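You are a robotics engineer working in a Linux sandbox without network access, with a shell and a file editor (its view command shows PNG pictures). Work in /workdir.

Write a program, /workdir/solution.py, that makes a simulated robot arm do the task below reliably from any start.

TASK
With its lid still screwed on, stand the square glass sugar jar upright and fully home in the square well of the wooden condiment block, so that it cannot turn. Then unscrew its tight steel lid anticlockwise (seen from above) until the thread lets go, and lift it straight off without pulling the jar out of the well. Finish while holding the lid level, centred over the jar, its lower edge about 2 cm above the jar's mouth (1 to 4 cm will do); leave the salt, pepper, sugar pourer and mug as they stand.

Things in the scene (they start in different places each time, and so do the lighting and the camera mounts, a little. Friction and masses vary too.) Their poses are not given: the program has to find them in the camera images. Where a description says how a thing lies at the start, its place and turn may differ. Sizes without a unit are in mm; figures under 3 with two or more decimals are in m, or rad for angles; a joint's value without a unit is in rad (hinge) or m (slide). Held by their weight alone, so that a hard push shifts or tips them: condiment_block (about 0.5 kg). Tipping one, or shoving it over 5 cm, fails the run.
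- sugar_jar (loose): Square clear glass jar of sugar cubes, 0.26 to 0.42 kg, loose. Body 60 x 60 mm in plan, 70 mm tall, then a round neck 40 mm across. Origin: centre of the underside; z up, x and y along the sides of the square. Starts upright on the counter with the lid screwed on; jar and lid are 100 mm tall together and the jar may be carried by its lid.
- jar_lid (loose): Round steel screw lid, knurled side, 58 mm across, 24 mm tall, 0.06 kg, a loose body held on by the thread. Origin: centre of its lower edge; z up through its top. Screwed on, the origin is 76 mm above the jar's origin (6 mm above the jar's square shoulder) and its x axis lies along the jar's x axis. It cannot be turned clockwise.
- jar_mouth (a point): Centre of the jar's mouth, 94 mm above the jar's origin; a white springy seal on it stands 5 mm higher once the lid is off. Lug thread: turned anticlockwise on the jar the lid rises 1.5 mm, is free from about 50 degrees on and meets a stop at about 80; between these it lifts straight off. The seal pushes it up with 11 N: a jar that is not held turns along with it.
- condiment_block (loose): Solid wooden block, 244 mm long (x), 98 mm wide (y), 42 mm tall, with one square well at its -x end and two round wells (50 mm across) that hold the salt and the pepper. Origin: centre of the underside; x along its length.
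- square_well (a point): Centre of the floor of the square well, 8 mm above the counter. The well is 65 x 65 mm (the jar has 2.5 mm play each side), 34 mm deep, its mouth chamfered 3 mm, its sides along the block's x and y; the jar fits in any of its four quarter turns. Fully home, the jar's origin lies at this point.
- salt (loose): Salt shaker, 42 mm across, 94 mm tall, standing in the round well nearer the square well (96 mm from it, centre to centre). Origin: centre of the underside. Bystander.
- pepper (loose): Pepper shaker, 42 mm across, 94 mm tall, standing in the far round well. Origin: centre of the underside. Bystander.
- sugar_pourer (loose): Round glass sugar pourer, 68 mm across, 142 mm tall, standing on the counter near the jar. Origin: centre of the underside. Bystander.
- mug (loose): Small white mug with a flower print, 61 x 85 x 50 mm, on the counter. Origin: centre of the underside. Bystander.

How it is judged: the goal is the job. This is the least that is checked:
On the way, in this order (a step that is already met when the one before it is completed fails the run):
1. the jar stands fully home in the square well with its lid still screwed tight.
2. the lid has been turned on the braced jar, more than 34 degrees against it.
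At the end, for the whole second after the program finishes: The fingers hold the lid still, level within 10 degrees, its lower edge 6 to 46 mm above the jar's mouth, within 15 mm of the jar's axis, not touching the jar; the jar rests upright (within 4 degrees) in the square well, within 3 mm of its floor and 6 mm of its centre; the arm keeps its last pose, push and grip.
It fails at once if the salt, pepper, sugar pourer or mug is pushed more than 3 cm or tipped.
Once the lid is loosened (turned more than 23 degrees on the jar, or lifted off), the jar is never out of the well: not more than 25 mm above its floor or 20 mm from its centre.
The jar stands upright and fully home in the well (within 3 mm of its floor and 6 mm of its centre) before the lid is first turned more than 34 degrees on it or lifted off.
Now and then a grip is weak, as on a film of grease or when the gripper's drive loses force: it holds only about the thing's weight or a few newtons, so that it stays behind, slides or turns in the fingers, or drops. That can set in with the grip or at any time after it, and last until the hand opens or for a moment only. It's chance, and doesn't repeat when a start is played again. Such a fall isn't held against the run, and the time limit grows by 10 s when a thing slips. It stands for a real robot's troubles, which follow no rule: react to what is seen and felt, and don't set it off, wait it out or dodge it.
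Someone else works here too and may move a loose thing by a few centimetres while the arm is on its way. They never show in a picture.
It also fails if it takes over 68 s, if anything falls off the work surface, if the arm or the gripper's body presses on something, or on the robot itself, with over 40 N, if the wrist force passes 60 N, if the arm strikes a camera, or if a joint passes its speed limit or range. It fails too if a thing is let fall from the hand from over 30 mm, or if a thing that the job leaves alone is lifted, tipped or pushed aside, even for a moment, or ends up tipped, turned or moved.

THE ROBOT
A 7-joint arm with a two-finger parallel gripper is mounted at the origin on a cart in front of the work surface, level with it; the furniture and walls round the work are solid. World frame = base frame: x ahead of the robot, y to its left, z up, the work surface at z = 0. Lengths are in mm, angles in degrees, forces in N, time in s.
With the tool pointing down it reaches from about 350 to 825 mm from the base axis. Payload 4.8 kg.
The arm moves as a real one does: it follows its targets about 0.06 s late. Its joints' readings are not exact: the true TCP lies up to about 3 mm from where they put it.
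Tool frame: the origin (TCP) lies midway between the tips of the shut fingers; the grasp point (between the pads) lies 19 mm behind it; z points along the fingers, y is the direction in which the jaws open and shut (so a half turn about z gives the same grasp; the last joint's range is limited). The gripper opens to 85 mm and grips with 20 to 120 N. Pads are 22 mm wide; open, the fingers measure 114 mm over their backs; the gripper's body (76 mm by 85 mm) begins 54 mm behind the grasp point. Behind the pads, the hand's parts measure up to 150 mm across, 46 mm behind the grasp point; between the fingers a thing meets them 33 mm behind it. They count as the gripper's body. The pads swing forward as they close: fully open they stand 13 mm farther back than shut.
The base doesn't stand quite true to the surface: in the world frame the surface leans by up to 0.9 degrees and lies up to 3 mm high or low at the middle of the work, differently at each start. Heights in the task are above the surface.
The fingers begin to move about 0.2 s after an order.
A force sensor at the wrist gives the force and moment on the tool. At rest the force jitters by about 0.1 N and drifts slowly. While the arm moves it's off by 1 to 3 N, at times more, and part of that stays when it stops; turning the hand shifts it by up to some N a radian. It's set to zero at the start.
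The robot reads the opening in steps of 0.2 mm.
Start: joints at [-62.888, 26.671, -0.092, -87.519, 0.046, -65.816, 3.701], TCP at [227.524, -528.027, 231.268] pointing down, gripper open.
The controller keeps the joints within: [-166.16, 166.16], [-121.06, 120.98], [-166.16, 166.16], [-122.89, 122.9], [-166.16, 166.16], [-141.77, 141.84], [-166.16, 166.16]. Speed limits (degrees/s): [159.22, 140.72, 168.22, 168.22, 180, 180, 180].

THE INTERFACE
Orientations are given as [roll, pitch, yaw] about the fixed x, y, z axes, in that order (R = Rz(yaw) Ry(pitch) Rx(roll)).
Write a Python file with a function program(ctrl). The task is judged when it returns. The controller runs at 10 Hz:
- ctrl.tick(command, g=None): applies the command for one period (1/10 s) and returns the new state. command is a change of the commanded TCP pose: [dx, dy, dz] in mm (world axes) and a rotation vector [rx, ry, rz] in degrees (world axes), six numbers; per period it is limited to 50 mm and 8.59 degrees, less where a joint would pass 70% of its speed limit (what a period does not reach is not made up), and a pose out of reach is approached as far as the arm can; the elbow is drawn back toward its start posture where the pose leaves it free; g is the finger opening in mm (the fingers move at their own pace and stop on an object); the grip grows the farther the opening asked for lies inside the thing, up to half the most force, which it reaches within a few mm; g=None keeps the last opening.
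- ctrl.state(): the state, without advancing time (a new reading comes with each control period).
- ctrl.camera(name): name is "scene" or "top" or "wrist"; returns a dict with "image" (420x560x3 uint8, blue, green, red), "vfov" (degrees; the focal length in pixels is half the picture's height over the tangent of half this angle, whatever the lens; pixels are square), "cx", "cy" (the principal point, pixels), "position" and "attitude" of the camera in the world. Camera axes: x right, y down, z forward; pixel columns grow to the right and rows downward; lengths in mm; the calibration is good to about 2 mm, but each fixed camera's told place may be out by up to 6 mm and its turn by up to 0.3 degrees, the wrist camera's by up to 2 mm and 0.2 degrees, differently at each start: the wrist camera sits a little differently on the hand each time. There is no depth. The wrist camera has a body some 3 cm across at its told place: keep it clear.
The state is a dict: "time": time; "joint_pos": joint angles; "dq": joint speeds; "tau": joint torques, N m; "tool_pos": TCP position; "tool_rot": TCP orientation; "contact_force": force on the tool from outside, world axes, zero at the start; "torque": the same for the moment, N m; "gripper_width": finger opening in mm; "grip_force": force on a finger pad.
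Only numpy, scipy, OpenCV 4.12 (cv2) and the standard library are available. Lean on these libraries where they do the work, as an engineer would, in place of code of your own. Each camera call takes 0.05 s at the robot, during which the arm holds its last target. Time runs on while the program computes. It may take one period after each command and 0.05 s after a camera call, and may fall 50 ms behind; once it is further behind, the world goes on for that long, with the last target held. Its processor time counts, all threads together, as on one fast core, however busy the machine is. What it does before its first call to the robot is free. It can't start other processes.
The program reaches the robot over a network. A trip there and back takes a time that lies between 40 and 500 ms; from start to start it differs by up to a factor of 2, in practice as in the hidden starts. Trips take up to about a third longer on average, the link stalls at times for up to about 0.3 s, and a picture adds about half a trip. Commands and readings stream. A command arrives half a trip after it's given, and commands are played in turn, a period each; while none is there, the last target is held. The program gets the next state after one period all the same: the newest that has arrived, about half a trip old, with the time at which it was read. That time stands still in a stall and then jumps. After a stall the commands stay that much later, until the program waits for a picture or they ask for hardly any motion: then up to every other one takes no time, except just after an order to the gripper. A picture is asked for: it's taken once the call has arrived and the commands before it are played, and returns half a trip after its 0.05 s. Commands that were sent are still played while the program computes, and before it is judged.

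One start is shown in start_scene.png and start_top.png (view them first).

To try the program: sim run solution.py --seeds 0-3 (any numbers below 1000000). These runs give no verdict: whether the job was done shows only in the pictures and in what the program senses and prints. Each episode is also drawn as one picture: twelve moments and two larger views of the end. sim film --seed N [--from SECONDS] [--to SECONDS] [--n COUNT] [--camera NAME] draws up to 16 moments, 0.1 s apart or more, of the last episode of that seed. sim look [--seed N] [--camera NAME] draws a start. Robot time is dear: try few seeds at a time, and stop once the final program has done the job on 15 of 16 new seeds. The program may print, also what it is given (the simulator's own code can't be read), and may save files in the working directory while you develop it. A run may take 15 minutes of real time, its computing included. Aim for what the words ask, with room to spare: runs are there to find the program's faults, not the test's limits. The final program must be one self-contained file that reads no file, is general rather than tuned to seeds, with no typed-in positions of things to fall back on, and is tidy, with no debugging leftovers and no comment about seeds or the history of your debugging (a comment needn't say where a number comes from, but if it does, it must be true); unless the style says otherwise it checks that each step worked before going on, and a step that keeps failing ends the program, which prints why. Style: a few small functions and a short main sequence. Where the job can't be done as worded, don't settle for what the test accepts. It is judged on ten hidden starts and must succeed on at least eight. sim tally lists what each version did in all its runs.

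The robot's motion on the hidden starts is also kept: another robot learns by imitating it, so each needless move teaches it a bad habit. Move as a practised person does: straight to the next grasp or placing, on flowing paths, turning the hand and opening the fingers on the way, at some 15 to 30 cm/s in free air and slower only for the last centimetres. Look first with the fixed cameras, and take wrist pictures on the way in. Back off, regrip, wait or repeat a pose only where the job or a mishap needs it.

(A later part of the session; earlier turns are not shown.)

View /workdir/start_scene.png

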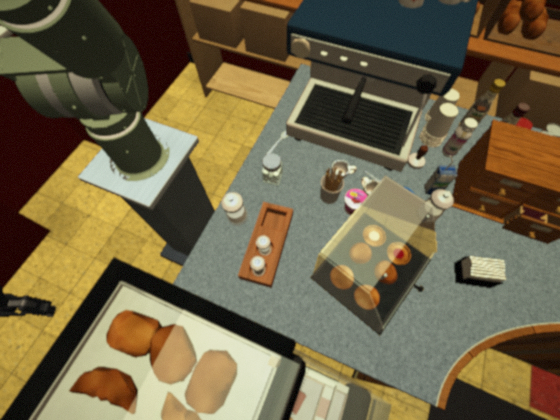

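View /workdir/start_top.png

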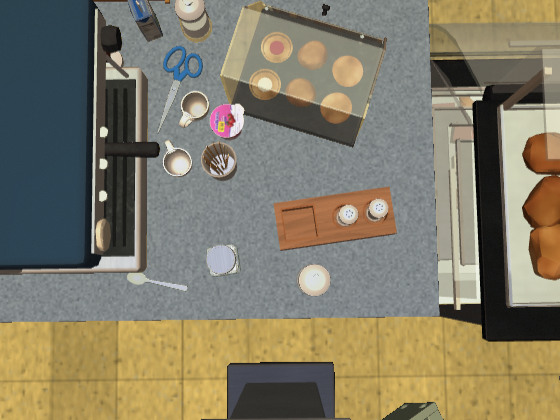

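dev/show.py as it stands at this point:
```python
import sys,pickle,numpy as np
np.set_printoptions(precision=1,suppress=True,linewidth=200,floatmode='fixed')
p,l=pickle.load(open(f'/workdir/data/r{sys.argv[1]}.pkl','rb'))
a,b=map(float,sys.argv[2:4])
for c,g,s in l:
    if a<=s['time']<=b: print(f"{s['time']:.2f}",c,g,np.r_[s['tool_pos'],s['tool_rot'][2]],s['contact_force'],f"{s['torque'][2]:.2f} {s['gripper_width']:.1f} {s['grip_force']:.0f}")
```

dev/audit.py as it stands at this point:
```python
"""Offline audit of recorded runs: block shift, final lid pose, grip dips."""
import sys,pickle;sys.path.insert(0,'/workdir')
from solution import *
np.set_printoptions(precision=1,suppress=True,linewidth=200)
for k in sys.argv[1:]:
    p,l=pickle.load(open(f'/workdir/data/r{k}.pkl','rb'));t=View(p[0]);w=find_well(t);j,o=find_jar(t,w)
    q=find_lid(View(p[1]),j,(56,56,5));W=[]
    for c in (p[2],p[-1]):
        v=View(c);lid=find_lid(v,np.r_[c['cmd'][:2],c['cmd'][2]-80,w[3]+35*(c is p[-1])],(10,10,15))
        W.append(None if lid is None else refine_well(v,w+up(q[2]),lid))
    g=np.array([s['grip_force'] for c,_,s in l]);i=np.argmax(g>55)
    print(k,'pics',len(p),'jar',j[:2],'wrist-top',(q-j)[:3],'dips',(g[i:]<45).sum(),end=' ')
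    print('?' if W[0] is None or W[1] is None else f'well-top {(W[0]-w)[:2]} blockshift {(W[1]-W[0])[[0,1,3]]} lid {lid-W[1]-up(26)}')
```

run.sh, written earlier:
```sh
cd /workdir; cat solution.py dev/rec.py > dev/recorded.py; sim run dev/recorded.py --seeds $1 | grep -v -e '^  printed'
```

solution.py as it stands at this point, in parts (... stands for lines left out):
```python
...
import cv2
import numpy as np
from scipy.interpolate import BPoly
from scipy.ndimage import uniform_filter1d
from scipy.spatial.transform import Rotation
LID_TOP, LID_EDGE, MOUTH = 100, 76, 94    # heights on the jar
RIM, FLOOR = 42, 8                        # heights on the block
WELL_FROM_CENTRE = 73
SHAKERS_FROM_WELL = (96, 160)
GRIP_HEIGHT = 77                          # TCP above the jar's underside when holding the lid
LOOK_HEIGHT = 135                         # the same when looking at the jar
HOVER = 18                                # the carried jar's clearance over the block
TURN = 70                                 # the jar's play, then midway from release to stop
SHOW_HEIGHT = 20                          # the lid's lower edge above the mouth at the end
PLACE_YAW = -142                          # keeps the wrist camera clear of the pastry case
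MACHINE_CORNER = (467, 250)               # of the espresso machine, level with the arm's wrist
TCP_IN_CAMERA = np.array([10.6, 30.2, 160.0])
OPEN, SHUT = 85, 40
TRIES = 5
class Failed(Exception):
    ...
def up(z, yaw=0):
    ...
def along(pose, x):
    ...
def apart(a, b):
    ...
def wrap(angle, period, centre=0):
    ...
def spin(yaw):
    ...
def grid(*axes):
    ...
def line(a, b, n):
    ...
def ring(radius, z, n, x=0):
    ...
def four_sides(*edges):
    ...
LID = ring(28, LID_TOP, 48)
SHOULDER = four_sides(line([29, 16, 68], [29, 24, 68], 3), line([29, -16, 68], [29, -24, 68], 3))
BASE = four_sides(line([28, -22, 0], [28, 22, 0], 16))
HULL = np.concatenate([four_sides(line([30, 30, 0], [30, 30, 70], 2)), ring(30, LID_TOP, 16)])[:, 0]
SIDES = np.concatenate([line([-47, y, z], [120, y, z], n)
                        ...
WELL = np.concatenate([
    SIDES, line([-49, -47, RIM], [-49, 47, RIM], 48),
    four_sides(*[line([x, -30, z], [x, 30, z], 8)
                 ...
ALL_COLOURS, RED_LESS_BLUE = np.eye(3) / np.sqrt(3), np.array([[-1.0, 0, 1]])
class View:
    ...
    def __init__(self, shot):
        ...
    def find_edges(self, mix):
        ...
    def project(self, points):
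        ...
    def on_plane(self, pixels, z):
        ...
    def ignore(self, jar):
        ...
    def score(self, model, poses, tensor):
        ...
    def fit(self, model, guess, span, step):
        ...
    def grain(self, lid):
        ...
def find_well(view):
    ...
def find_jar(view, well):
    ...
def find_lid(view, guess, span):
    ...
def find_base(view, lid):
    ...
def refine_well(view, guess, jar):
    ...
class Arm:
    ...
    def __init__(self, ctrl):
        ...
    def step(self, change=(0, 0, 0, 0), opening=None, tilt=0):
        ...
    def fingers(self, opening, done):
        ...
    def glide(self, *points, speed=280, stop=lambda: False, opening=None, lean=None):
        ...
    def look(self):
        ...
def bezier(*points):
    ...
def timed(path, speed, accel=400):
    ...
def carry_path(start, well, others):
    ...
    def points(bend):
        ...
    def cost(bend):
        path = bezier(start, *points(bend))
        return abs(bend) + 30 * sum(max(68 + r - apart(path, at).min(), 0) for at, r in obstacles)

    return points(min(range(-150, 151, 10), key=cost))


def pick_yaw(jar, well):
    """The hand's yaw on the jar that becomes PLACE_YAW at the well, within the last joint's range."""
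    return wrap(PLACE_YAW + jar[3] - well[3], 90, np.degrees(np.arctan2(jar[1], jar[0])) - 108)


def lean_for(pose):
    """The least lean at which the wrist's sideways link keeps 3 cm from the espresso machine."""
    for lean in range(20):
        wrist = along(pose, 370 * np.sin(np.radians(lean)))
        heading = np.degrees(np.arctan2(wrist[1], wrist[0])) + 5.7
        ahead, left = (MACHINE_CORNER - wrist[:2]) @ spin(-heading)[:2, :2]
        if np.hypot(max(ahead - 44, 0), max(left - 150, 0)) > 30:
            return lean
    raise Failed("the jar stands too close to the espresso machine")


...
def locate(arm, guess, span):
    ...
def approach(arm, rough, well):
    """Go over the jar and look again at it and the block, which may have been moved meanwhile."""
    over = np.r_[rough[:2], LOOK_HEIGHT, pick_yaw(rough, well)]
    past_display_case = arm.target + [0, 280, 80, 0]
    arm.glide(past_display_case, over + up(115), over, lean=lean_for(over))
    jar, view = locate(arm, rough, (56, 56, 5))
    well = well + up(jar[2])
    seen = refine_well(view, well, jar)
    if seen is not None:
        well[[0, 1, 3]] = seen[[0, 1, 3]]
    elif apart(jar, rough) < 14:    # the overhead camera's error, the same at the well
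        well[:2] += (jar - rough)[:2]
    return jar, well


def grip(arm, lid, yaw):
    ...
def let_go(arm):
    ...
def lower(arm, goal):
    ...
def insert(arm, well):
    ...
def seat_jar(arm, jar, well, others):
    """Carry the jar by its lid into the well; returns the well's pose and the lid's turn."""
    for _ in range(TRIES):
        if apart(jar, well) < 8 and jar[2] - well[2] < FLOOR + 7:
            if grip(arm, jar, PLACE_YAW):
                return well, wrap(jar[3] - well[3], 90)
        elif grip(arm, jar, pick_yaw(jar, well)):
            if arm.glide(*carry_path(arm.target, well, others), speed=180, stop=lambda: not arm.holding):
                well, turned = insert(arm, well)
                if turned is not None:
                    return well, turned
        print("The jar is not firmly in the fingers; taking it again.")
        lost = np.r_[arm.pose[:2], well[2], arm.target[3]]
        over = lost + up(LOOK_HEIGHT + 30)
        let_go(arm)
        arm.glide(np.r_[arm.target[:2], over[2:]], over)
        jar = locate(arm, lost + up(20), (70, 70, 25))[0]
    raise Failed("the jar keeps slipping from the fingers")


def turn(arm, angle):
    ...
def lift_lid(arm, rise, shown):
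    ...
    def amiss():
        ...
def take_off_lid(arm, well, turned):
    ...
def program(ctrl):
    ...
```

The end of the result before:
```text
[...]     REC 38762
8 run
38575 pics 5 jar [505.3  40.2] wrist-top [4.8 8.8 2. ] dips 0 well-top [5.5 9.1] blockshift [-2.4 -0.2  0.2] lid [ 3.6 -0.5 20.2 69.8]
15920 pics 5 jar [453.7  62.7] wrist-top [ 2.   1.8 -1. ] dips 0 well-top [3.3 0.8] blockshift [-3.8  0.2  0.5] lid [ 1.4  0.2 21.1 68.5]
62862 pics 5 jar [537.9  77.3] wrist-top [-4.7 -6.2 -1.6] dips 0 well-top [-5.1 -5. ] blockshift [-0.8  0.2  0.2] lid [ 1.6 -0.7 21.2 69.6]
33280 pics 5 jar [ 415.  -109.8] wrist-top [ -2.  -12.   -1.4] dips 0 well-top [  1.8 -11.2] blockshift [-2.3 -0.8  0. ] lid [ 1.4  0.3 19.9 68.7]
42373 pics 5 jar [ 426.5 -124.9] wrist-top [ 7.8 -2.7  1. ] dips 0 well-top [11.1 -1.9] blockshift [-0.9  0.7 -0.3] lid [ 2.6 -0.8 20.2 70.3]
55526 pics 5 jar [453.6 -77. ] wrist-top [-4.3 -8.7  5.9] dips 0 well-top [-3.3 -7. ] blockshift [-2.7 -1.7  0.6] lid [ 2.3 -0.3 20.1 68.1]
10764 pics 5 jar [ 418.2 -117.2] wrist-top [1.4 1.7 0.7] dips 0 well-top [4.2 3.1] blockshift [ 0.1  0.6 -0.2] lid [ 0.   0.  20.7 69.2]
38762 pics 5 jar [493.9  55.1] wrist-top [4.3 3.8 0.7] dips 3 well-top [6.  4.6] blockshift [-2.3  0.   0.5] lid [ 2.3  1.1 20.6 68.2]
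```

```bash
cd /workdir; python3 dev/show.py 10764 3 30 | cut -c1-130 | awk 'NR%2==0'; python3 dev/show.py 38762 5.3 30 | awk '$NF<50'; cp $(ls -t pics/film_*_107.png | head -1) m.png
```

View /workdir/m.png

```bash
cd /workdir; bash dev/run.sh 108-115 | grep -v drawn | tee dev/out2.txt; OMP_NUM_THREADS=1 python3 dev/audit.py $(awk '/REC/{print $2}' dev/out2.txt)
```

```text
3.12 [ 410.5 -123.0  172.6 -164.4] None [ 387.6 -143.7  216.4 -152.2] [ 5.0 -3.5  0.5] -0.12 85.4 0
3.33 [ 416.9 -118.1  149.4 -167.8] None [ 407.4 -126.7  190.6 -161.3] [ 4.5 -2.7  0.0] -0.13 85.4 0
3.44 [ 418.2 -117.2  137.2 -168.5] None [ 413.8 -122.4  174.7 -164.7] [ 4.7 -3.8 -0.9] -0.13 85.4 0
3.73 [ 418.2 -117.2  135.0 -168.6] None [ 418.1 -117.6  143.3 -168.3] [ 4.4 -3.9 -0.9] -0.12 85.4 0
4.50 [ 418.2 -117.1  135.0 -167.3] None [ 417.8 -117.7  135.4 -168.6] [ 4.0 -4.0  0.2] -0.13 85.4 0
4.70 [ 418.3 -117.1  135.0 -163.5] None [ 417.9 -117.2  135.4 -167.2] [ 3.7 -4.4 -0.0] -0.13 85.4 0
4.90 [ 418.4 -117.0  135.0 -158.1] None [ 417.9 -117.3  135.4 -163.7] [ 4.0 -3.3  0.3] -0.12 85.4 0
5.10 [ 418.5 -116.8  135.0 -152.6] None [ 418.7 -115.1  134.5 -158.5] [ 4.7 -3.7 -0.1] -0.13 85.4 0
5.31 [ 418.6 -116.7  135.0 -147.1] None [ 417.9 -114.2  132.9 -152.9] [ 3.6 -3.0  0.4] -0.12 85.4 0
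5.50 [ 418.6 -116.6  134.9 -141.6] None [ 417.9 -114.0  132.8 -147.7] [ 3.2 -2.6 -0.3] -0.12 85.4 0
5.70 [ 418.7 -116.5  134.8 -136.1] None [ 417.9 -113.9  132.9 -142.2] [ 3.8 -2.3 -0.0] -0.12 85.4 0
5.90 [ 418.8 -116.4  134.7 -130.6] None [ 418.2 -113.8  132.8 -136.7] [ 3.3 -2.2  0.2] -0.10 85.4 0
6.11 [ 418.9 -116.3  134.5 -125.1] None [ 418.3 -113.7  132.7 -130.9] [ 3.6 -2.0 -0.4] -0.09 85.4 0
6.30 [ 419.0 -116.2  134.2 -119.6] None [ 418.4 -113.6  132.5 -125.7] [ 3.1 -1.7  0.4] -0.09 85.4 0
6.50 [ 419.1 -116.1  133.8 -114.1] None [ 418.5 -113.5  132.2 -120.2] [ 2.8 -2.1  0.0] -0.09 85.4 0
6.70 [ 419.2 -116.0  133.2 -108.6] None [ 418.5 -113.4  131.8 -114.7] [ 2.6 -1.4  0.1] -0.08 85.4 0
6.90 [ 419.3 -115.9  132.2 -103.1] None [ 418.6 -113.3  131.2 -109.2] [ 2.4 -0.7  0.4] -0.07 85.4 0
7.11 [ 419.4 -115.8  130.7  -97.6] None [ 418.8 -113.2  130.4 -103.4] [ 2.2 -0.9  0.4] -0.06 85.4 0
7.30 [ 419.4 -115.7  128.2  -92.2] None [ 419.3 -113.2  129.7  -98.2] [ 1.7 -0.1  0.2] -0.04 85.4 0
7.50 [ 419.5 -115.6  123.2  -86.8] None [ 420.1 -113.2  128.7  -92.7] [2.4 0.4 0.5] -0.04 85.4 0
7.71 [ 419.6 -115.5  111.9  -82.4] None [ 421.2 -113.4  125.5  -87.2] [1.4 0.5 0.7] -0.03 85.4 0
7.91 [ 419.6 -115.5   93.0  -80.5] None [ 422.1 -113.5  115.0  -82.8] [-0.2  0.2  1.2] -0.01 85.4 0
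8.11 [ 419.6 -115.5   80.1  -80.3] None [ 420.9 -115.1   94.6  -80.7] [ 1.7  0.2 -1.0] -0.01 85.4 0
8.30 [ 419.6 -115.5   77.7  -80.3] 40 [ 417.5 -117.0   78.3  -80.2] [ 1.5  0.1 -0.4] -0.02 85.4 0
8.50 [ 419.6 -115.5   77.7  -80.3] 40 [ 416.9 -115.8   76.1  -80.2] [ 0.7  0.1 -0.1] -0.03 81.0 0
8.70 [ 419.6 -115.5   77.7  -80.3] 40 [ 415.6 -115.4   76.5  -80.3] [ 2.7 -0.1 10.7] -0.00 55.0 67
8.91 [ 419.6 -115.5   81.9  -80.3] None [ 417.1 -115.5   77.8  -80.3] [ 0.3 -0.2 -3.9] -0.01 55.0 66
9.11 [ 420.4 -114.9   99.5  -80.5] None [ 419.2 -115.9   80.8  -80.3] [ 0.9 -0.1 -3.7] -0.02 55.0 66
9.30 [ 428.8 -108.7  123.9  -83.3] None [ 418.2 -115.2   95.9  -80.4] [ 0.1  0.4 -3.9] -0.01 55.0 66
9.50 [447.6 -96.4 135.6 -89.2] None [ 428.7 -110.4  125.7  -83.1] [ 1.4 -0.4 -3.5] -0.02 55.0 66
9.71 [469.0 -84.4 138.8 -95.7] None [450.6 -97.6 143.3 -89.0] [ 2.2  0.2 -3.4] -0.03 55.0 66
9.91 [ 491.0  -73.9  139.8 -102.3] None [471.3 -85.0 145.8 -95.5] [ 2.6 -0.4 -3.1] -0.04 55.0 66
10.11 [ 513.6  -65.0  139.9 -108.9] None [ 492.7  -74.4  145.7 -102.1] [ 2.5 -0.8 -2.4] -0.06 55.0 66
10.30 [ 536.8  -57.7  139.7 -115.6] None [ 514.3  -65.7  146.2 -108.4] [ 2.6  0.5 -3.1] -0.06 55.0 66
10.50 [ 560.5  -52.3  139.2 -122.2] None [ 537.4  -58.2  146.2 -115.0] [ 2.5 -1.7 -2.8] -0.08 55.0 66
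10.71 [ 584.7  -48.9  138.8 -128.8] None [ 562.0  -52.4  145.9 -121.9] [ 3.8 -1.9 -3.3] -0.08 55.0 66
10.91 [ 608.7  -47.8  138.3 -135.2] None [ 586.1  -48.9  145.7 -128.5] [ 3.0 -2.4 -3.5] -0.09 55.0 66
11.10 [ 626.4  -48.4  137.9 -139.8] None [ 609.2  -47.7  145.3 -134.6] [ 2.8 -2.1 -3.0] -0.11 55.0 66
11.30 [ 634.1  -49.0  137.7 -141.7] None [ 627.8  -47.2  144.5 -139.3] [ 4.9 -2.2 -3.3] -0.11 55.0 66
11.50 [ 635.2  -49.2  137.7 -142.0] None [ 635.4  -45.8  141.8 -141.6] [ 4.3 -1.9 -3.2] -0.11 55.0 66
12.07 [ 637.7  -46.3  132.9 -143.9] None [ 636.4  -49.5  139.7 -142.1] [ 3.8 -2.8 -3.2] -0.12 55.0 66
12.27 [ 638.3  -45.6  128.8 -144.3] None [ 634.9  -48.5  133.7 -144.0] [ 2.9 -2.8 -3.6] -0.12 55.0 66
12.47 [ 638.5  -45.4  125.4 -144.5] None [ 638.3  -45.2  129.1 -144.2] [ 3.5 -2.8 -3.6] -0.11 55.0 66
12.68 [ 638.5  -45.3  122.8 -144.5] None [ 642.0  -44.7  128.1 -144.3] [ 4.1 -2.8 -3.0] -0.10 55.0 66
12.87 [ 638.5  -45.3  120.7 -144.5] None [ 639.4  -45.6  124.2 -144.5] [ 3.5 -2.5 -3.1] -0.10 55.0 66
13.07 [ 638.5  -45.3  118.1 -144.5] None [ 639.0  -45.8  121.8 -144.5] [ 4.0 -2.5 -3.0] -0.11 55.0 66
13.28 [ 638.5  -45.3  114.3 -144.5] None [ 638.9  -45.7  119.6 -144.5] [ 4.3 -2.4 -2.9] -0.12 55.0 66
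13.47 [ 638.5  -45.3  108.1 -144.5] None [ 639.3  -45.7  117.1 -144.5] [ 3.7 -2.5 -2.9] -0.11 55.0 66
13.68 [ 638.5  -45.3  101.1 -144.5] None [ 639.0  -45.8  110.4 -144.5] [ 3.5 -2.4 -3.4] -0.12 55.0 66
13.87 [ 638.5  -45.3   95.7 -144.5] None [ 638.4  -45.7  102.3 -144.5] [ 3.9 -2.7 -4.0] -0.10 55.0 66
14.07 [ 638.5  -45.3   92.3 -144.5] None [ 638.2  -45.8   96.1 -144.5] [ 3.7 -2.5 -3.3] -0.10 55.0 66
14.28 [ 638.5  -45.3   90.4 -144.5] None [ 638.7  -45.8   93.5 -144.5] [ 3.7 -3.1 -3.4] -0.11 55.0 66
14.47 [ 638.5  -45.3   89.3 -144.5] None [ 638.7  -45.8   91.5 -144.5] [ 3.9 -2.4 -3.2] -0.11 55.0 66
14.68 [ 638.5  -45.3   88.1 -144.5] None [ 638.7  -45.8   90.2 -144.5] [ 3.8 -2.7 -2.9] -0.12 55.0 66
14.87 [ 638.5  -45.3   86.9 -144.5] None [ 638.7  -45.8   89.1 -144.5] [ 3.9 -2.8 -2.9] -0.13 55.0 66
15.07 [ 638.5  -45.3   85.7 -144.5] None [ 638.8  -46.1   88.1 -144.5] [ 2.7 -3.8  6.7] -0.09 55.0 67
15.27 [ 638.5  -45.3   90.1 -144.3] None [ 639.3  -46.5   87.6 -144.5] [ 2.8 -4.9 10.6] -0.09 55.0 67
15.47 [ 638.5  -45.3   90.1 -142.8] None [ 639.6  -46.3   87.3 -144.5] [ 2.0 -3.8 10.7] -0.11 55.0 67
15.67 [ 638.5  -45.3   90.1 -138.8] None [ 640.1  -46.2   86.8 -143.4] [ 3.8 -3.7 11.1] -0.15 55.0 67
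15.87 [ 638.5  -45.3   90.1 -132.3] None [ 639.5  -46.1   86.5 -139.8] [ 4.7 -3.2 11.3] -0.14 55.0 67
16.07 [ 638.5  -45.3   90.1 -124.1] None [ 639.0  -46.1   86.8 -133.4] [ 5.2 -2.8 10.6] -0.12 55.0 67
16.27 [ 638.5  -45.3   90.1 -115.6] None [ 638.4  -46.0   86.9 -125.8] [ 5.2 -2.4 10.8] -0.12 55.0 67
16.47 [ 638.5  -45.3   90.1 -107.1] None [ 637.8  -45.8   86.9 -117.3] [ 4.7 -1.5 10.8] -0.12 55.0 67
16.67 [638.5 -45.3  90.1 -98.6] None [ 637.8  -45.9   86.8 -108.8] [ 2.7 -1.3 10.8] -0.08 55.0 67
16.87 [638.5 -45.3  90.1 -90.2] None [ 637.7  -45.8   86.8 -100.3] [ 2.2 -0.8 11.4] -0.09 55.0 67
17.07 [638.5 -45.3  90.1 -82.9] None [637.7 -45.8  86.8 -91.5] [ 1.7 -0.3 11.1] -0.09 55.0 67
17.27 [638.5 -45.3  90.1 -78.1] None [637.6 -45.8  86.8 -84.0] [ 0.5  0.1 11.2] -0.06 55.0 67
17.47 [638.5 -45.3  90.1 -75.7] None [637.6 -45.8  86.8 -79.0] [ 0.5  0.3 11.0] -0.07 55.0 67
17.68 [638.5 -45.2  90.1 -75.0] None [637.6 -45.8  86.8 -76.0] [ 0.8 -0.7 11.1] -0.05 55.0 67
18.17 [638.5 -45.2  93.0 -75.0] None [636.3 -48.9  87.1 -75.0] [ 3.1  1.5 10.8] -0.06 55.0 67
18.37 [638.5 -45.2  99.6 -75.0] None [634.7 -48.8  87.2 -74.9] [ 3.5  0.2 10.0] -0.03 55.0 67
18.57 [638.5 -45.2 106.6 -75.0] None [634.3 -48.6  91.5 -74.9] [ 1.4 -0.8 -0.4] -0.02 55.0 66
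18.77 [638.5 -45.2 113.6 -75.0] None [636.1 -47.4 102.7 -75.0] [ 1.0  1.5 -0.3] -0.01 55.0 66
18.97 [638.5 -45.2 120.6 -75.0] None [638.7 -45.9 114.2 -74.9] [ 0.1 -0.2 -0.1] 0.01 55.0 66
19.10 [638.5 -45.2 125.0 -75.0] None [638.6 -45.6 118.7 -74.9] [ 0.8 -0.2 -0.3] -0.00 55.0 66
5.33 [ 498.2   58.9   79.7 -119.0] None [ 501.7   59.3   96.8 -119.1] [-2.4 -0.9 -0.5] 0.13 85.4 0
5.44 [ 498.2   58.9   78.0 -119.0] 40 [ 498.0   58.5   85.0 -119.0] [-2.4 -0.6 -1.0] 0.13 85.4 0
5.53 [ 498.2   58.9   77.7 -119.0] 40 [ 497.2   58.4   79.4 -119.0] [-2.5 -1.0 -0.3] 0.13 85.4 0
5.64 [ 498.2   58.9   77.7 -119.0] 40 [ 497.5   58.4   77.4 -119.0] [-2.1 -0.5 -0.4] 0.10 85.4 0
5.73 [ 498.2   58.9   77.7 -119.0] 40 [ 497.3   58.4   77.5 -119.0] [-1.6 -0.7  0.0] 0.11 84.8 0
5.83 [ 498.2   58.9   77.7 -119.0] 40 [ 496.6   58.2   77.7 -119.0] [-1.9 -0.5 -0.2] 0.11 72.1 0
6.22 [ 498.3   58.9   88.8 -119.0] None [ 495.5   58.0   78.5 -119.0] [-3.0 -0.4 -0.6] 0.13 56.2 8
6.33 [ 498.6   58.5   99.6 -119.1] None [ 497.8   58.5   80.0 -119.0] [-2.9 -0.3 -0.1] 0.13 56.4 4
6.42 [ 500.3   56.4  113.3 -119.6] None [ 496.7   58.2   82.2 -119.0] [-1.7 -0.6 -0.2] 0.12 56.4 4
```

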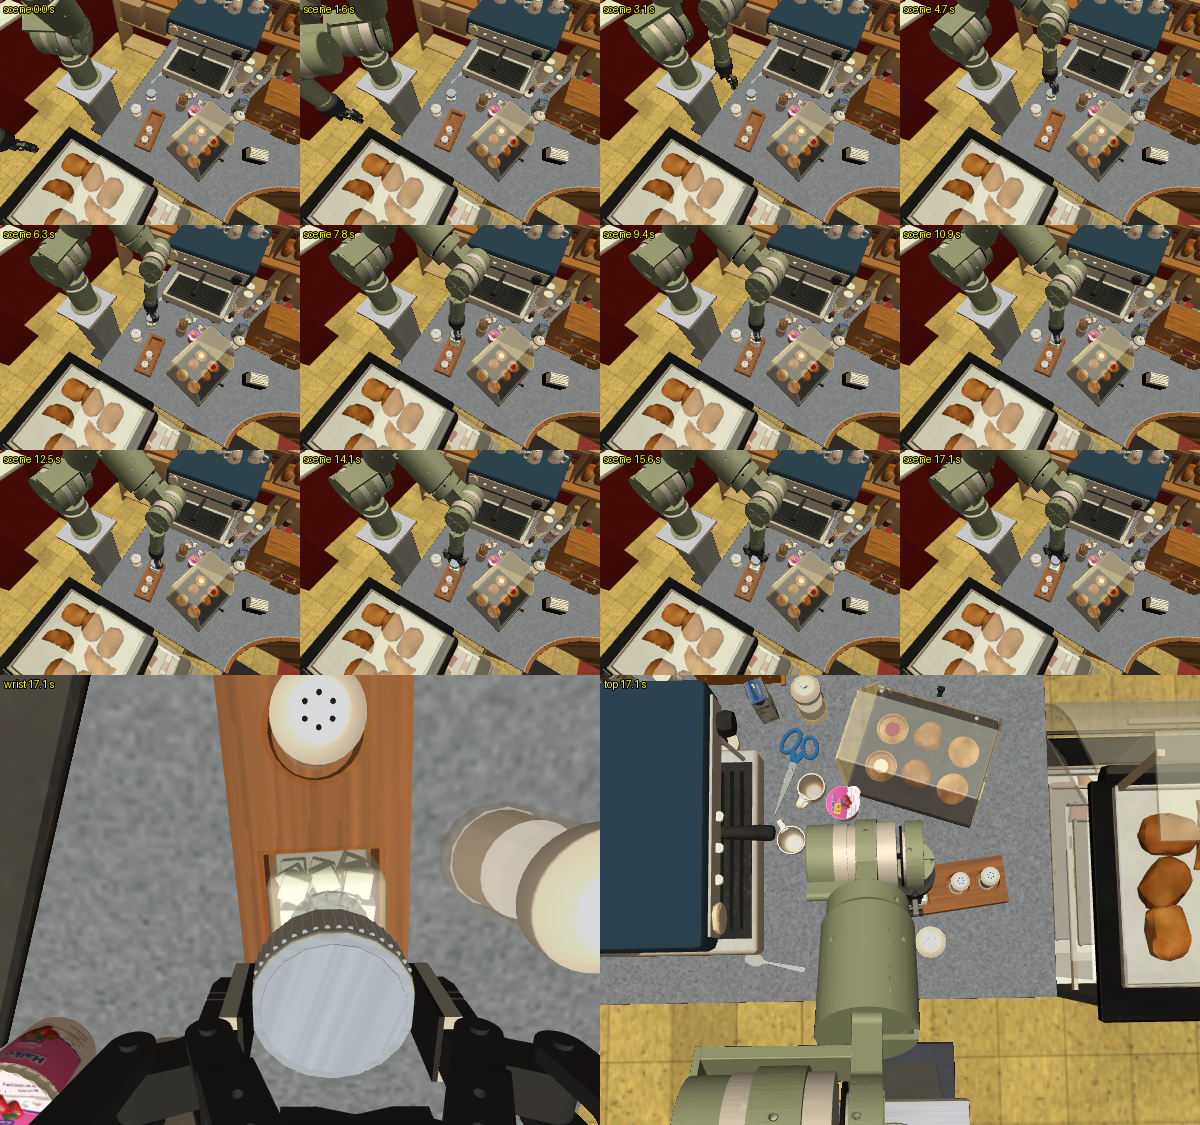

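```text
seed 108: ran (20.12 s, 0.38 s of it while the program computed)
  peaks (forces smoothed over 0.04 s; joint_speed as a share of its limit): {'wrist_N': 11.42, 'joint_speed': 0.44}
    Done: the jar stands in the well and the lid is held above it.
    REC 17960
seed 109: ran (15.96 s, 0.38 s of it while the program computed)
  peaks (forces smoothed over 0.04 s; joint_speed as a share of its limit): {'wrist_N': 11.82, 'joint_speed': 0.38}
    Done: the jar stands in the well and the lid is held above it.
    REC 29838
seed 110: ran (18.06 s, 0.39 s of it while the program computed)
  peaks (forces smoothed over 0.04 s; joint_speed as a share of its limit): {'wrist_N': 11.56, 'joint_speed': 0.4}
    Done: the jar stands in the well and the lid is held above it.
    REC 14884
seed 111: ran (17.47 s, 0.38 s of it while the program computed)
  peaks (forces smoothed over 0.04 s; joint_speed as a share of its limit): {'wrist_N': 12.1, 'joint_speed': 0.38}
    Done: the jar stands in the well and the lid is held above it.
    REC 64121
seed 112: ran (16.37 s, 0.34 s of it while the program computed)
  peaks (forces smoothed over 0.04 s; joint_speed as a share of its limit): {'wrist_N': 11.89, 'joint_speed': 0.4}
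    Done: the jar stands in the well and the lid is held above it.
    REC 23555
seed 113: ran (16.49 s, 0.35 s of it while the program computed)
  peaks (forces smoothed over 0.04 s; joint_speed as a share of its limit): {'wrist_N': 12.18, 'joint_speed': 0.34}
    Done: the jar stands in the well and the lid is held above it.
    REC 70178
seed 114: ran (16.29 s, 0.37 s of it while the program computed)
  peaks (forces smoothed over 0.04 s; joint_speed as a share of its limit): {'wrist_N': 11.61, 'joint_speed': 0.37}
    Done: the jar stands in the well and the lid is held above it.
    REC 33066
seed 115: ran (16.66 s, 0.38 s of it while the program computed)
  peaks (forces smoothed over 0.04 s; joint_speed as a share of its limit): {'wrist_N': 11.74, 'joint_speed': 0.41}
    Done: the jar stands in the well and the lid is held above it.
    REC 49321
8 run
17960 pics 5 jar [ 429.1 -150.9] wrist-top [ 1.7  2.  -0.3] dips 0 well-top [3.5 4.8] blockshift [-1.4  0.5 -0.6] lid [ 0.4  0.4 20.7 70.1]
29838 pics 5 jar [ 464.  -132.2] wrist-top [-1.4  9.3  5.7] dips 0 well-top [-0.5 11.5] blockshift [-2.7 -2.4  0.3] lid [ 1.5  1.2 20.4 69. ]
14884 pics 5 jar [477.2  66. ] wrist-top [12.   0.2  2.6] dips 0 well-top [13.6  1.2] blockshift [-1.3  0.1 -0.2] lid [ 2.2 -0.3 20.8 69.8]
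64121 pics 5 jar [ 474.1 -119.2] wrist-top [2.9 6.  4.3] dips 0 well-top [3.3 7.1] blockshift [-1.1 -0.   0.2] lid [ 0.8  0.8 21.5 68.7]
23555 pics 5 jar [443.8 -55.3] wrist-top [-3.8 -8.2 -1. ] dips 0 well-top [-2.3 -7. ] blockshift [-0.8 -1.8  0. ] lid [ 0.3  0.8 20.5 70.2]
70178 pics 5 jar [502.6  -2.5] wrist-top [-3.5 -6.9  5. ] dips 0 well-top [-4.4 -6. ] blockshift [-1.2 -0.6  0.9] lid [ 2.3  0.2 21.2 68.1]
33066 pics 5 jar [ 478.2 -138.6] wrist-top [ 8.8  5.5 -0.1] dips 0 well-top [9.7 6.3] blockshift [-0.7  0.5 -0.5] lid [ 1.5  0.5 20.8 68.9]
49321 pics 5 jar [461.5  23.3] wrist-top [ 4.  -0.2 -1.3] dips 0 well-top [ 5.1 -0.7] blockshift [-4.3 -0.3  1.8] lid [ 3.2  0.4 19.6 67.1]
```

```bash
cd /workdir; python3 - <<'E'
s=open('solution.py').read()
a=s.index("def pick_yaw");b=s.index("def lean_for")
s=s[:a]+'''def pick_yaw(jar, well, near, spare=0):
    """A yaw on the jar that becomes PLACE_YAW at the well: the nearest the last joint allows."""
    lowest = np.degrees(np.arctan2(jar[1], jar[0])) - 154 + spare
    return wrap(PLACE_YAW + jar[3] - well[3], 90, max(near, lowest + 45))


'''+s[b:]
s=s.replace("pick_yaw(rough, well)]","pick_yaw(rough, well, (arm.target[3] + PLACE_YAW) / 2, spare=4)]").replace("pick_yaw(jar, well)):","pick_yaw(jar, well, arm.target[3])):")
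open('solution.py','w').write(s)
E
sim run solution.py --seeds 106,200-207 | grep -v -e '^  printed' -e drawn
```

```text
seed 106: ran (16.92 s, 0.28 s of it while the program computed)
  peaks (forces smoothed over 0.04 s; joint_speed as a share of its limit): {'wrist_N': 14.72, 'joint_speed': 0.28}
    Done: the jar stands in the well and the lid is held above it.
seed 200: ran (18.42 s, 0.32 s of it while the program computed)
  peaks (forces smoothed over 0.04 s; joint_speed as a share of its limit): {'wrist_N': 11.76, 'joint_speed': 0.21}
    Done: the jar stands in the well and the lid is held above it.
seed 201: ran (18.17 s, 0.33 s of it while the program computed)
  peaks (forces smoothed over 0.04 s; joint_speed as a share of its limit): {'wrist_N': 11.42, 'joint_speed': 0.28}
    Done: the jar stands in the well and the lid is held above it.
seed 202: ran (15.92 s, 0.31 s of it while the program computed)
  peaks (forces smoothed over 0.04 s; joint_speed as a share of its limit): {'wrist_N': 12.03, 'joint_speed': 0.42}
    Done: the jar stands in the well and the lid is held above it.
seed 203: ran (17.5 s, 0.29 s of it while the program computed)
  peaks (forces smoothed over 0.04 s; joint_speed as a share of its limit): {'wrist_N': 36.37, 'joint_speed': 0.27}
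    Done: the jar stands in the well and the lid is held above it.
seed 204: ran (17.3 s, 0.26 s of it while the program computed)
  peaks (forces smoothed over 0.04 s; joint_speed as a share of its limit): {'wrist_N': 14.98, 'joint_speed': 0.21}
    Done: the jar stands in the well and the lid is held above it.
seed 205: ran (16.92 s, 0.29 s of it while the program computed)
  peaks (forces smoothed over 0.04 s; joint_speed as a share of its limit): {'wrist_N': 13.24, 'joint_speed': 0.34}
    Done: the jar stands in the well and the lid is held above it.
seed 206: ran (16.06 s, 0.32 s of it while the program computed)
  peaks (forces smoothed over 0.04 s; joint_speed as a share of its limit): {'wrist_N': 13.98, 'joint_speed': 0.39}
    Done: the jar stands in the well and the lid is held above it.
seed 207: ran (17.43 s, 0.28 s of it while the program computed)
  peaks (forces smoothed over 0.04 s; joint_speed as a share of its limit): {'wrist_N': 17.96, 'joint_speed': 0.24}
    Done: the jar stands in the well and the lid is held above it.
9 run
```

```bash
cd /workdir; sim run solution.py --seeds 208-215 | grep -v -e '^  printed' -e drawn; python3 - <<'E'
import cv2,glob,os,numpy as np
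I=[]
for s in range(200,216):
    f=max(glob.glob(f'/workdir/pics/film_*_{s}.png'),key=os.path.getmtime);im=cv2.imread(f)[675:]
    I.append(cv2.resize(np.hstack([im[:,:600],im[60:360,740:1080].repeat(3,0).repeat(3,1)[::2,::2]]),None,fx=.45,fy=.45,interpolation=cv2.INTER_AREA))
cv2.imwrite('/workdir/m.png',np.vstack([np.hstack(I[i:i+4]) for i in range(0,16,4)]))
E
sim tally | tail -30; grep -n "print" solution.py
```

View /workdir/m.png

```text
seed 208: ran (16.32 s, 0.31 s of it while the program computed)
  peaks (forces smoothed over 0.04 s; joint_speed as a share of its limit): {'wrist_N': 12.18, 'joint_speed': 0.39}
    Done: the jar stands in the well and the lid is held above it.
seed 209: ran (17.38 s, 0.3 s of it while the program computed)
  peaks (forces smoothed over 0.04 s; joint_speed as a share of its limit): {'wrist_N': 14.05, 'joint_speed': 0.39}
    Done: the jar stands in the well and the lid is held above it.
seed 210: ran (17.12 s, 0.34 s of it while the program computed)
  peaks (forces smoothed over 0.04 s; joint_speed as a share of its limit): {'wrist_N': 11.67, 'joint_speed': 0.34}
    Done: the jar stands in the well and the lid is held above it.
seed 211: ran (17.63 s, 0.32 s of it while the program computed)
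  peaks (forces smoothed over 0.04 s; joint_speed as a share of its limit): {'wrist_N': 11.86, 'joint_speed': 0.29}
    Done: the jar stands in the well and the lid is held above it.
seed 212: ran (24.29 s, 0.54 s of it while the program computed)
  peaks (forces smoothed over 0.04 s; joint_speed as a share of its limit): {'wrist_N': 19.95, 'joint_speed': 0.39}
    The jar is not firmly in the fingers; taking it again.
    Done: the jar stands in the well and the lid is held above it.
seed 213: ran (16.66 s, 0.28 s of it while the program computed)
  peaks (forces smoothed over 0.04 s; joint_speed as a share of its limit): {'wrist_N': 13.87, 'joint_speed': 0.36}
    Done: the jar stands in the well and the lid is held above it.
seed 214: ran (17.07 s, 0.33 s of it while the program computed)
  peaks (forces smoothed over 0.04 s; joint_speed as a share of its limit): {'wrist_N': 11.81, 'joint_speed': 0.39}
    Done: the jar stands in the well and the lid is held above it.
seed 215: ran (16.94 s, 0.32 s of it while the program computed)
  peaks (forces smoothed over 0.04 s; joint_speed as a share of its limit): {'wrist_N': 14.73, 'joint_speed': 0.39}
    Done: the jar stands in the well and the lid is held above it.
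8 run
versions 1-6: 32 runs
version 7, dev/recorded.py: 4 runs, on seeds 7-10; peak wrist force 61 N, highest fall 0 mm, largest shift of a thing to be left alone 2 mm
version 8, dev/recorded.py: 6 runs, on seeds 4,7,10,12-14; peak wrist force 44 N, highest fall 0 mm, largest shift of a thing to be left alone 2 mm
version 9, dev/faulty_12.py: 1 runs, on seeds 12; peak wrist force 14 N, highest fall 10 mm, largest shift of a thing to be left alone 1 mm
version 10, dev/faulty_13.py: 1 runs, on seeds 13; peak wrist force 12 N, highest fall 0 mm, largest shift of a thing to be left alone 1 mm
version 11, dev/faulty_14.py: 1 runs, on seeds 14; peak wrist force 13 N, highest fall 17 mm, largest shift of a thing to be left alone 2 mm
version 12, dev/faulty_5.py: 1 runs, on seeds 5; peak wrist force 32 N, highest fall 0 mm, largest shift of a thing to be left alone 1 mm
version 13, dev/faulty_6.py: 1 runs, on seeds 6; peak wrist force 60 N, highest fall 13 mm, largest shift of a thing to be left alone 0 mm
version 14, dev/faulty_6.py: 1 runs, on seeds 6; peak wrist force 15 N, highest fall 18 mm, largest shift of a thing to be left alone 0 mm
version 15, dev/faulty_5.py: 1 runs, on seeds 5; peak wrist force 20 N, highest fall 0 mm, largest shift of a thing to be left alone 1 mm
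version 16, dev/faulty_11.py: 1 runs, on seeds 11; peak wrist force 12 N, highest fall 44 mm, largest shift of a thing to be left alone 2 mm
version 17, dev/recorded.py: 16 runs, on seeds 100-115; peak wrist force 19 N, highest fall 0 mm, largest shift of a thing to be left alone 2 mm
version 18, solution.py as it stands: 17 runs, on seeds 106,200-215; peak wrist force 36 N, highest fall 1 mm, largest shift of a thing to be left alone 2 mm
415:        print("The jar is not firmly in the fingers; taking it again.")
464:        print("The lid has not come off in the fingers; taking it again.")
481:        print("Done: the jar stands in the well and the lid is held above it.")
483:        print("Stopped:", why)
```

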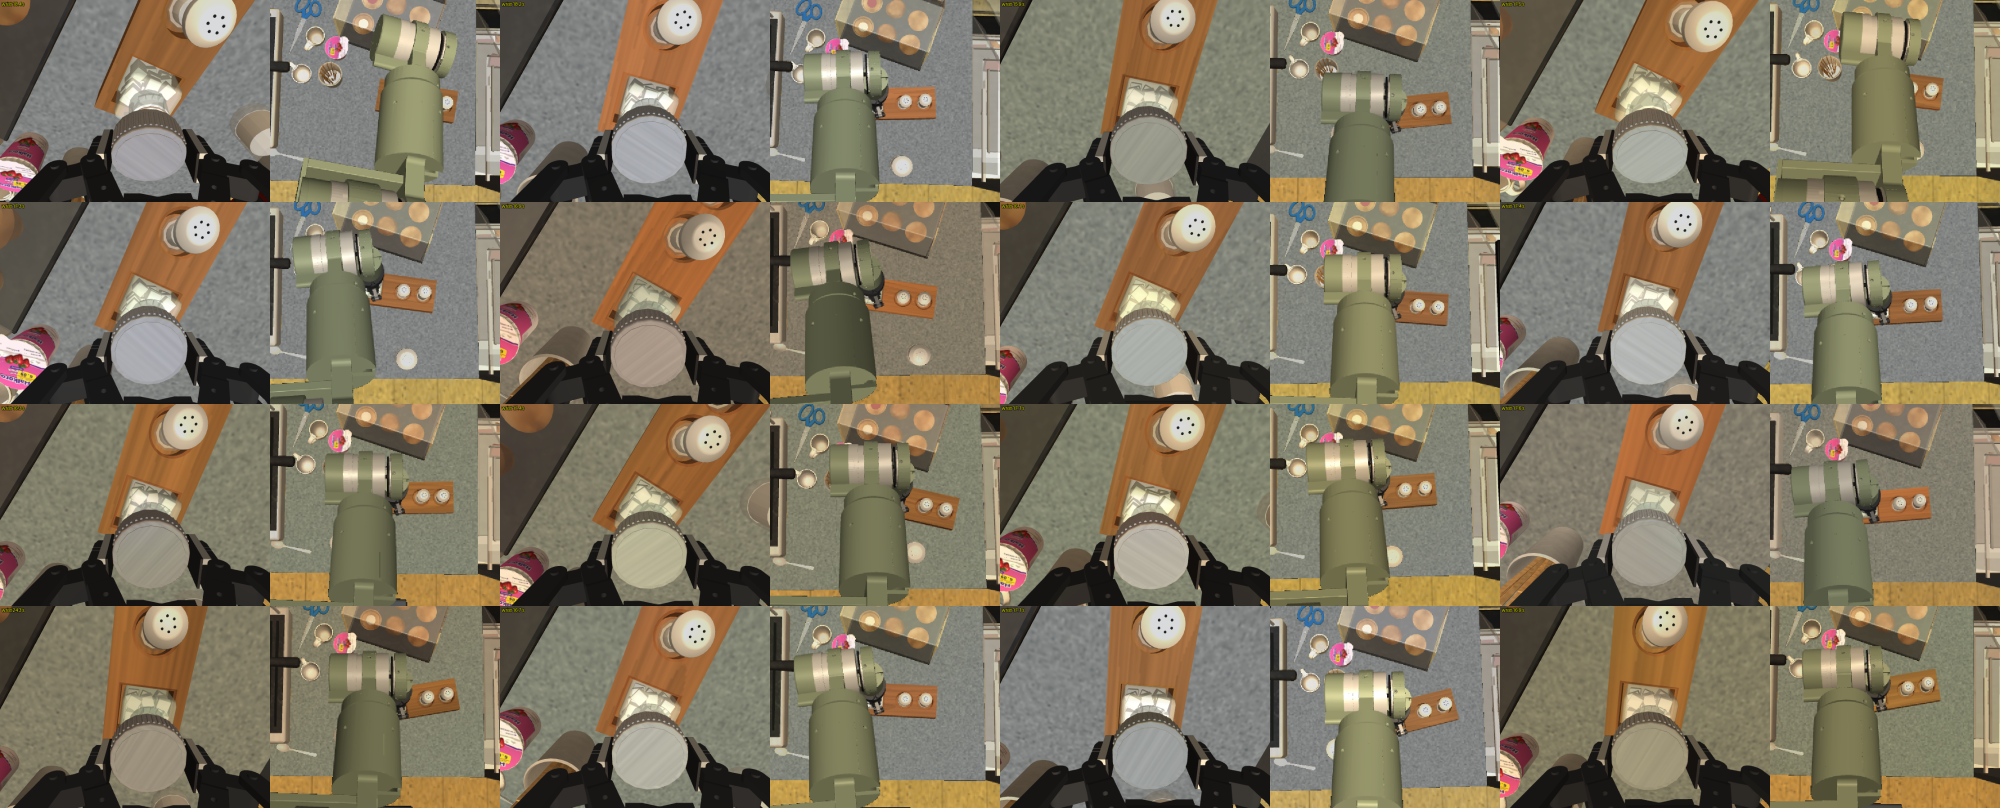

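```bash
cd /workdir; f=$(sim film --seed 212 --from 4.5 --to 12 --n 16 --camera wrist | awk '{print $2}'); cp $f m.png
```

View /workdir/m.png

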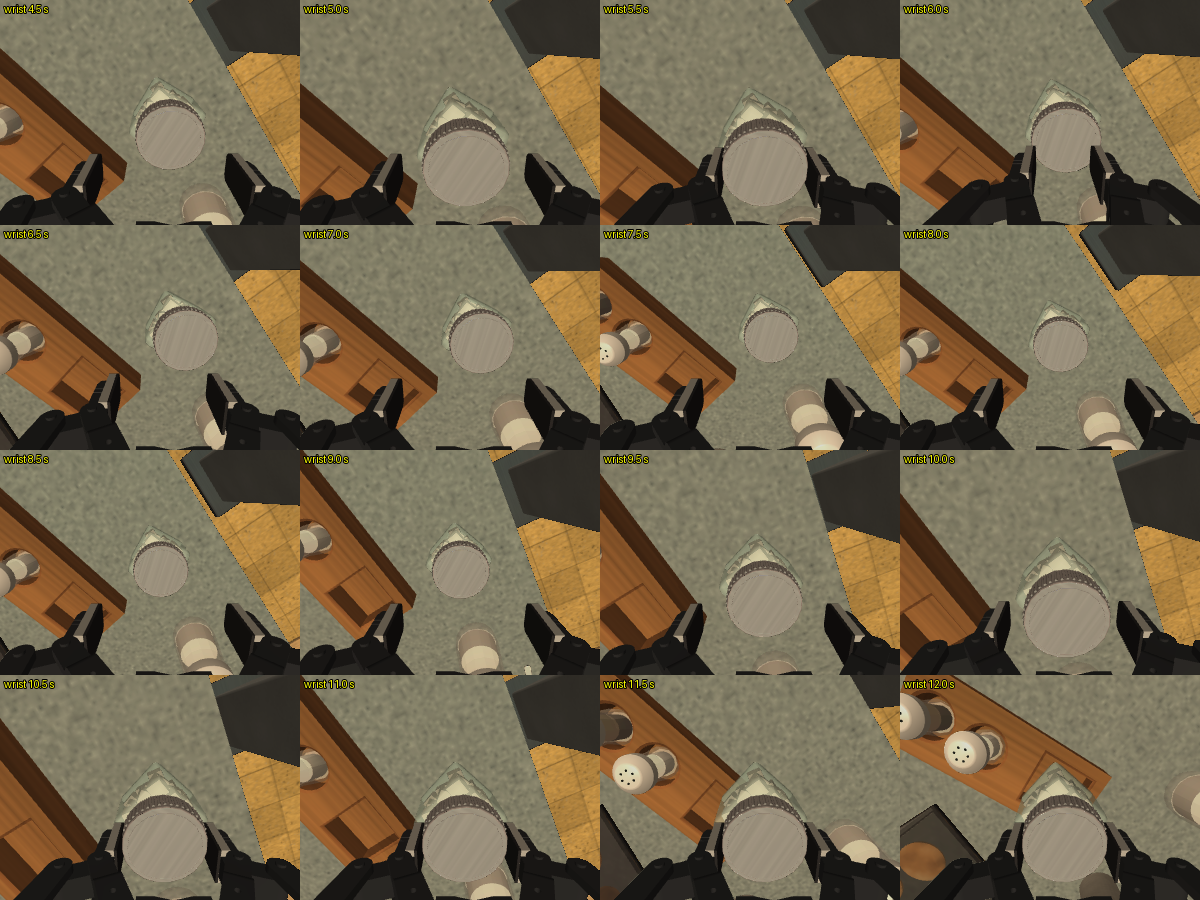

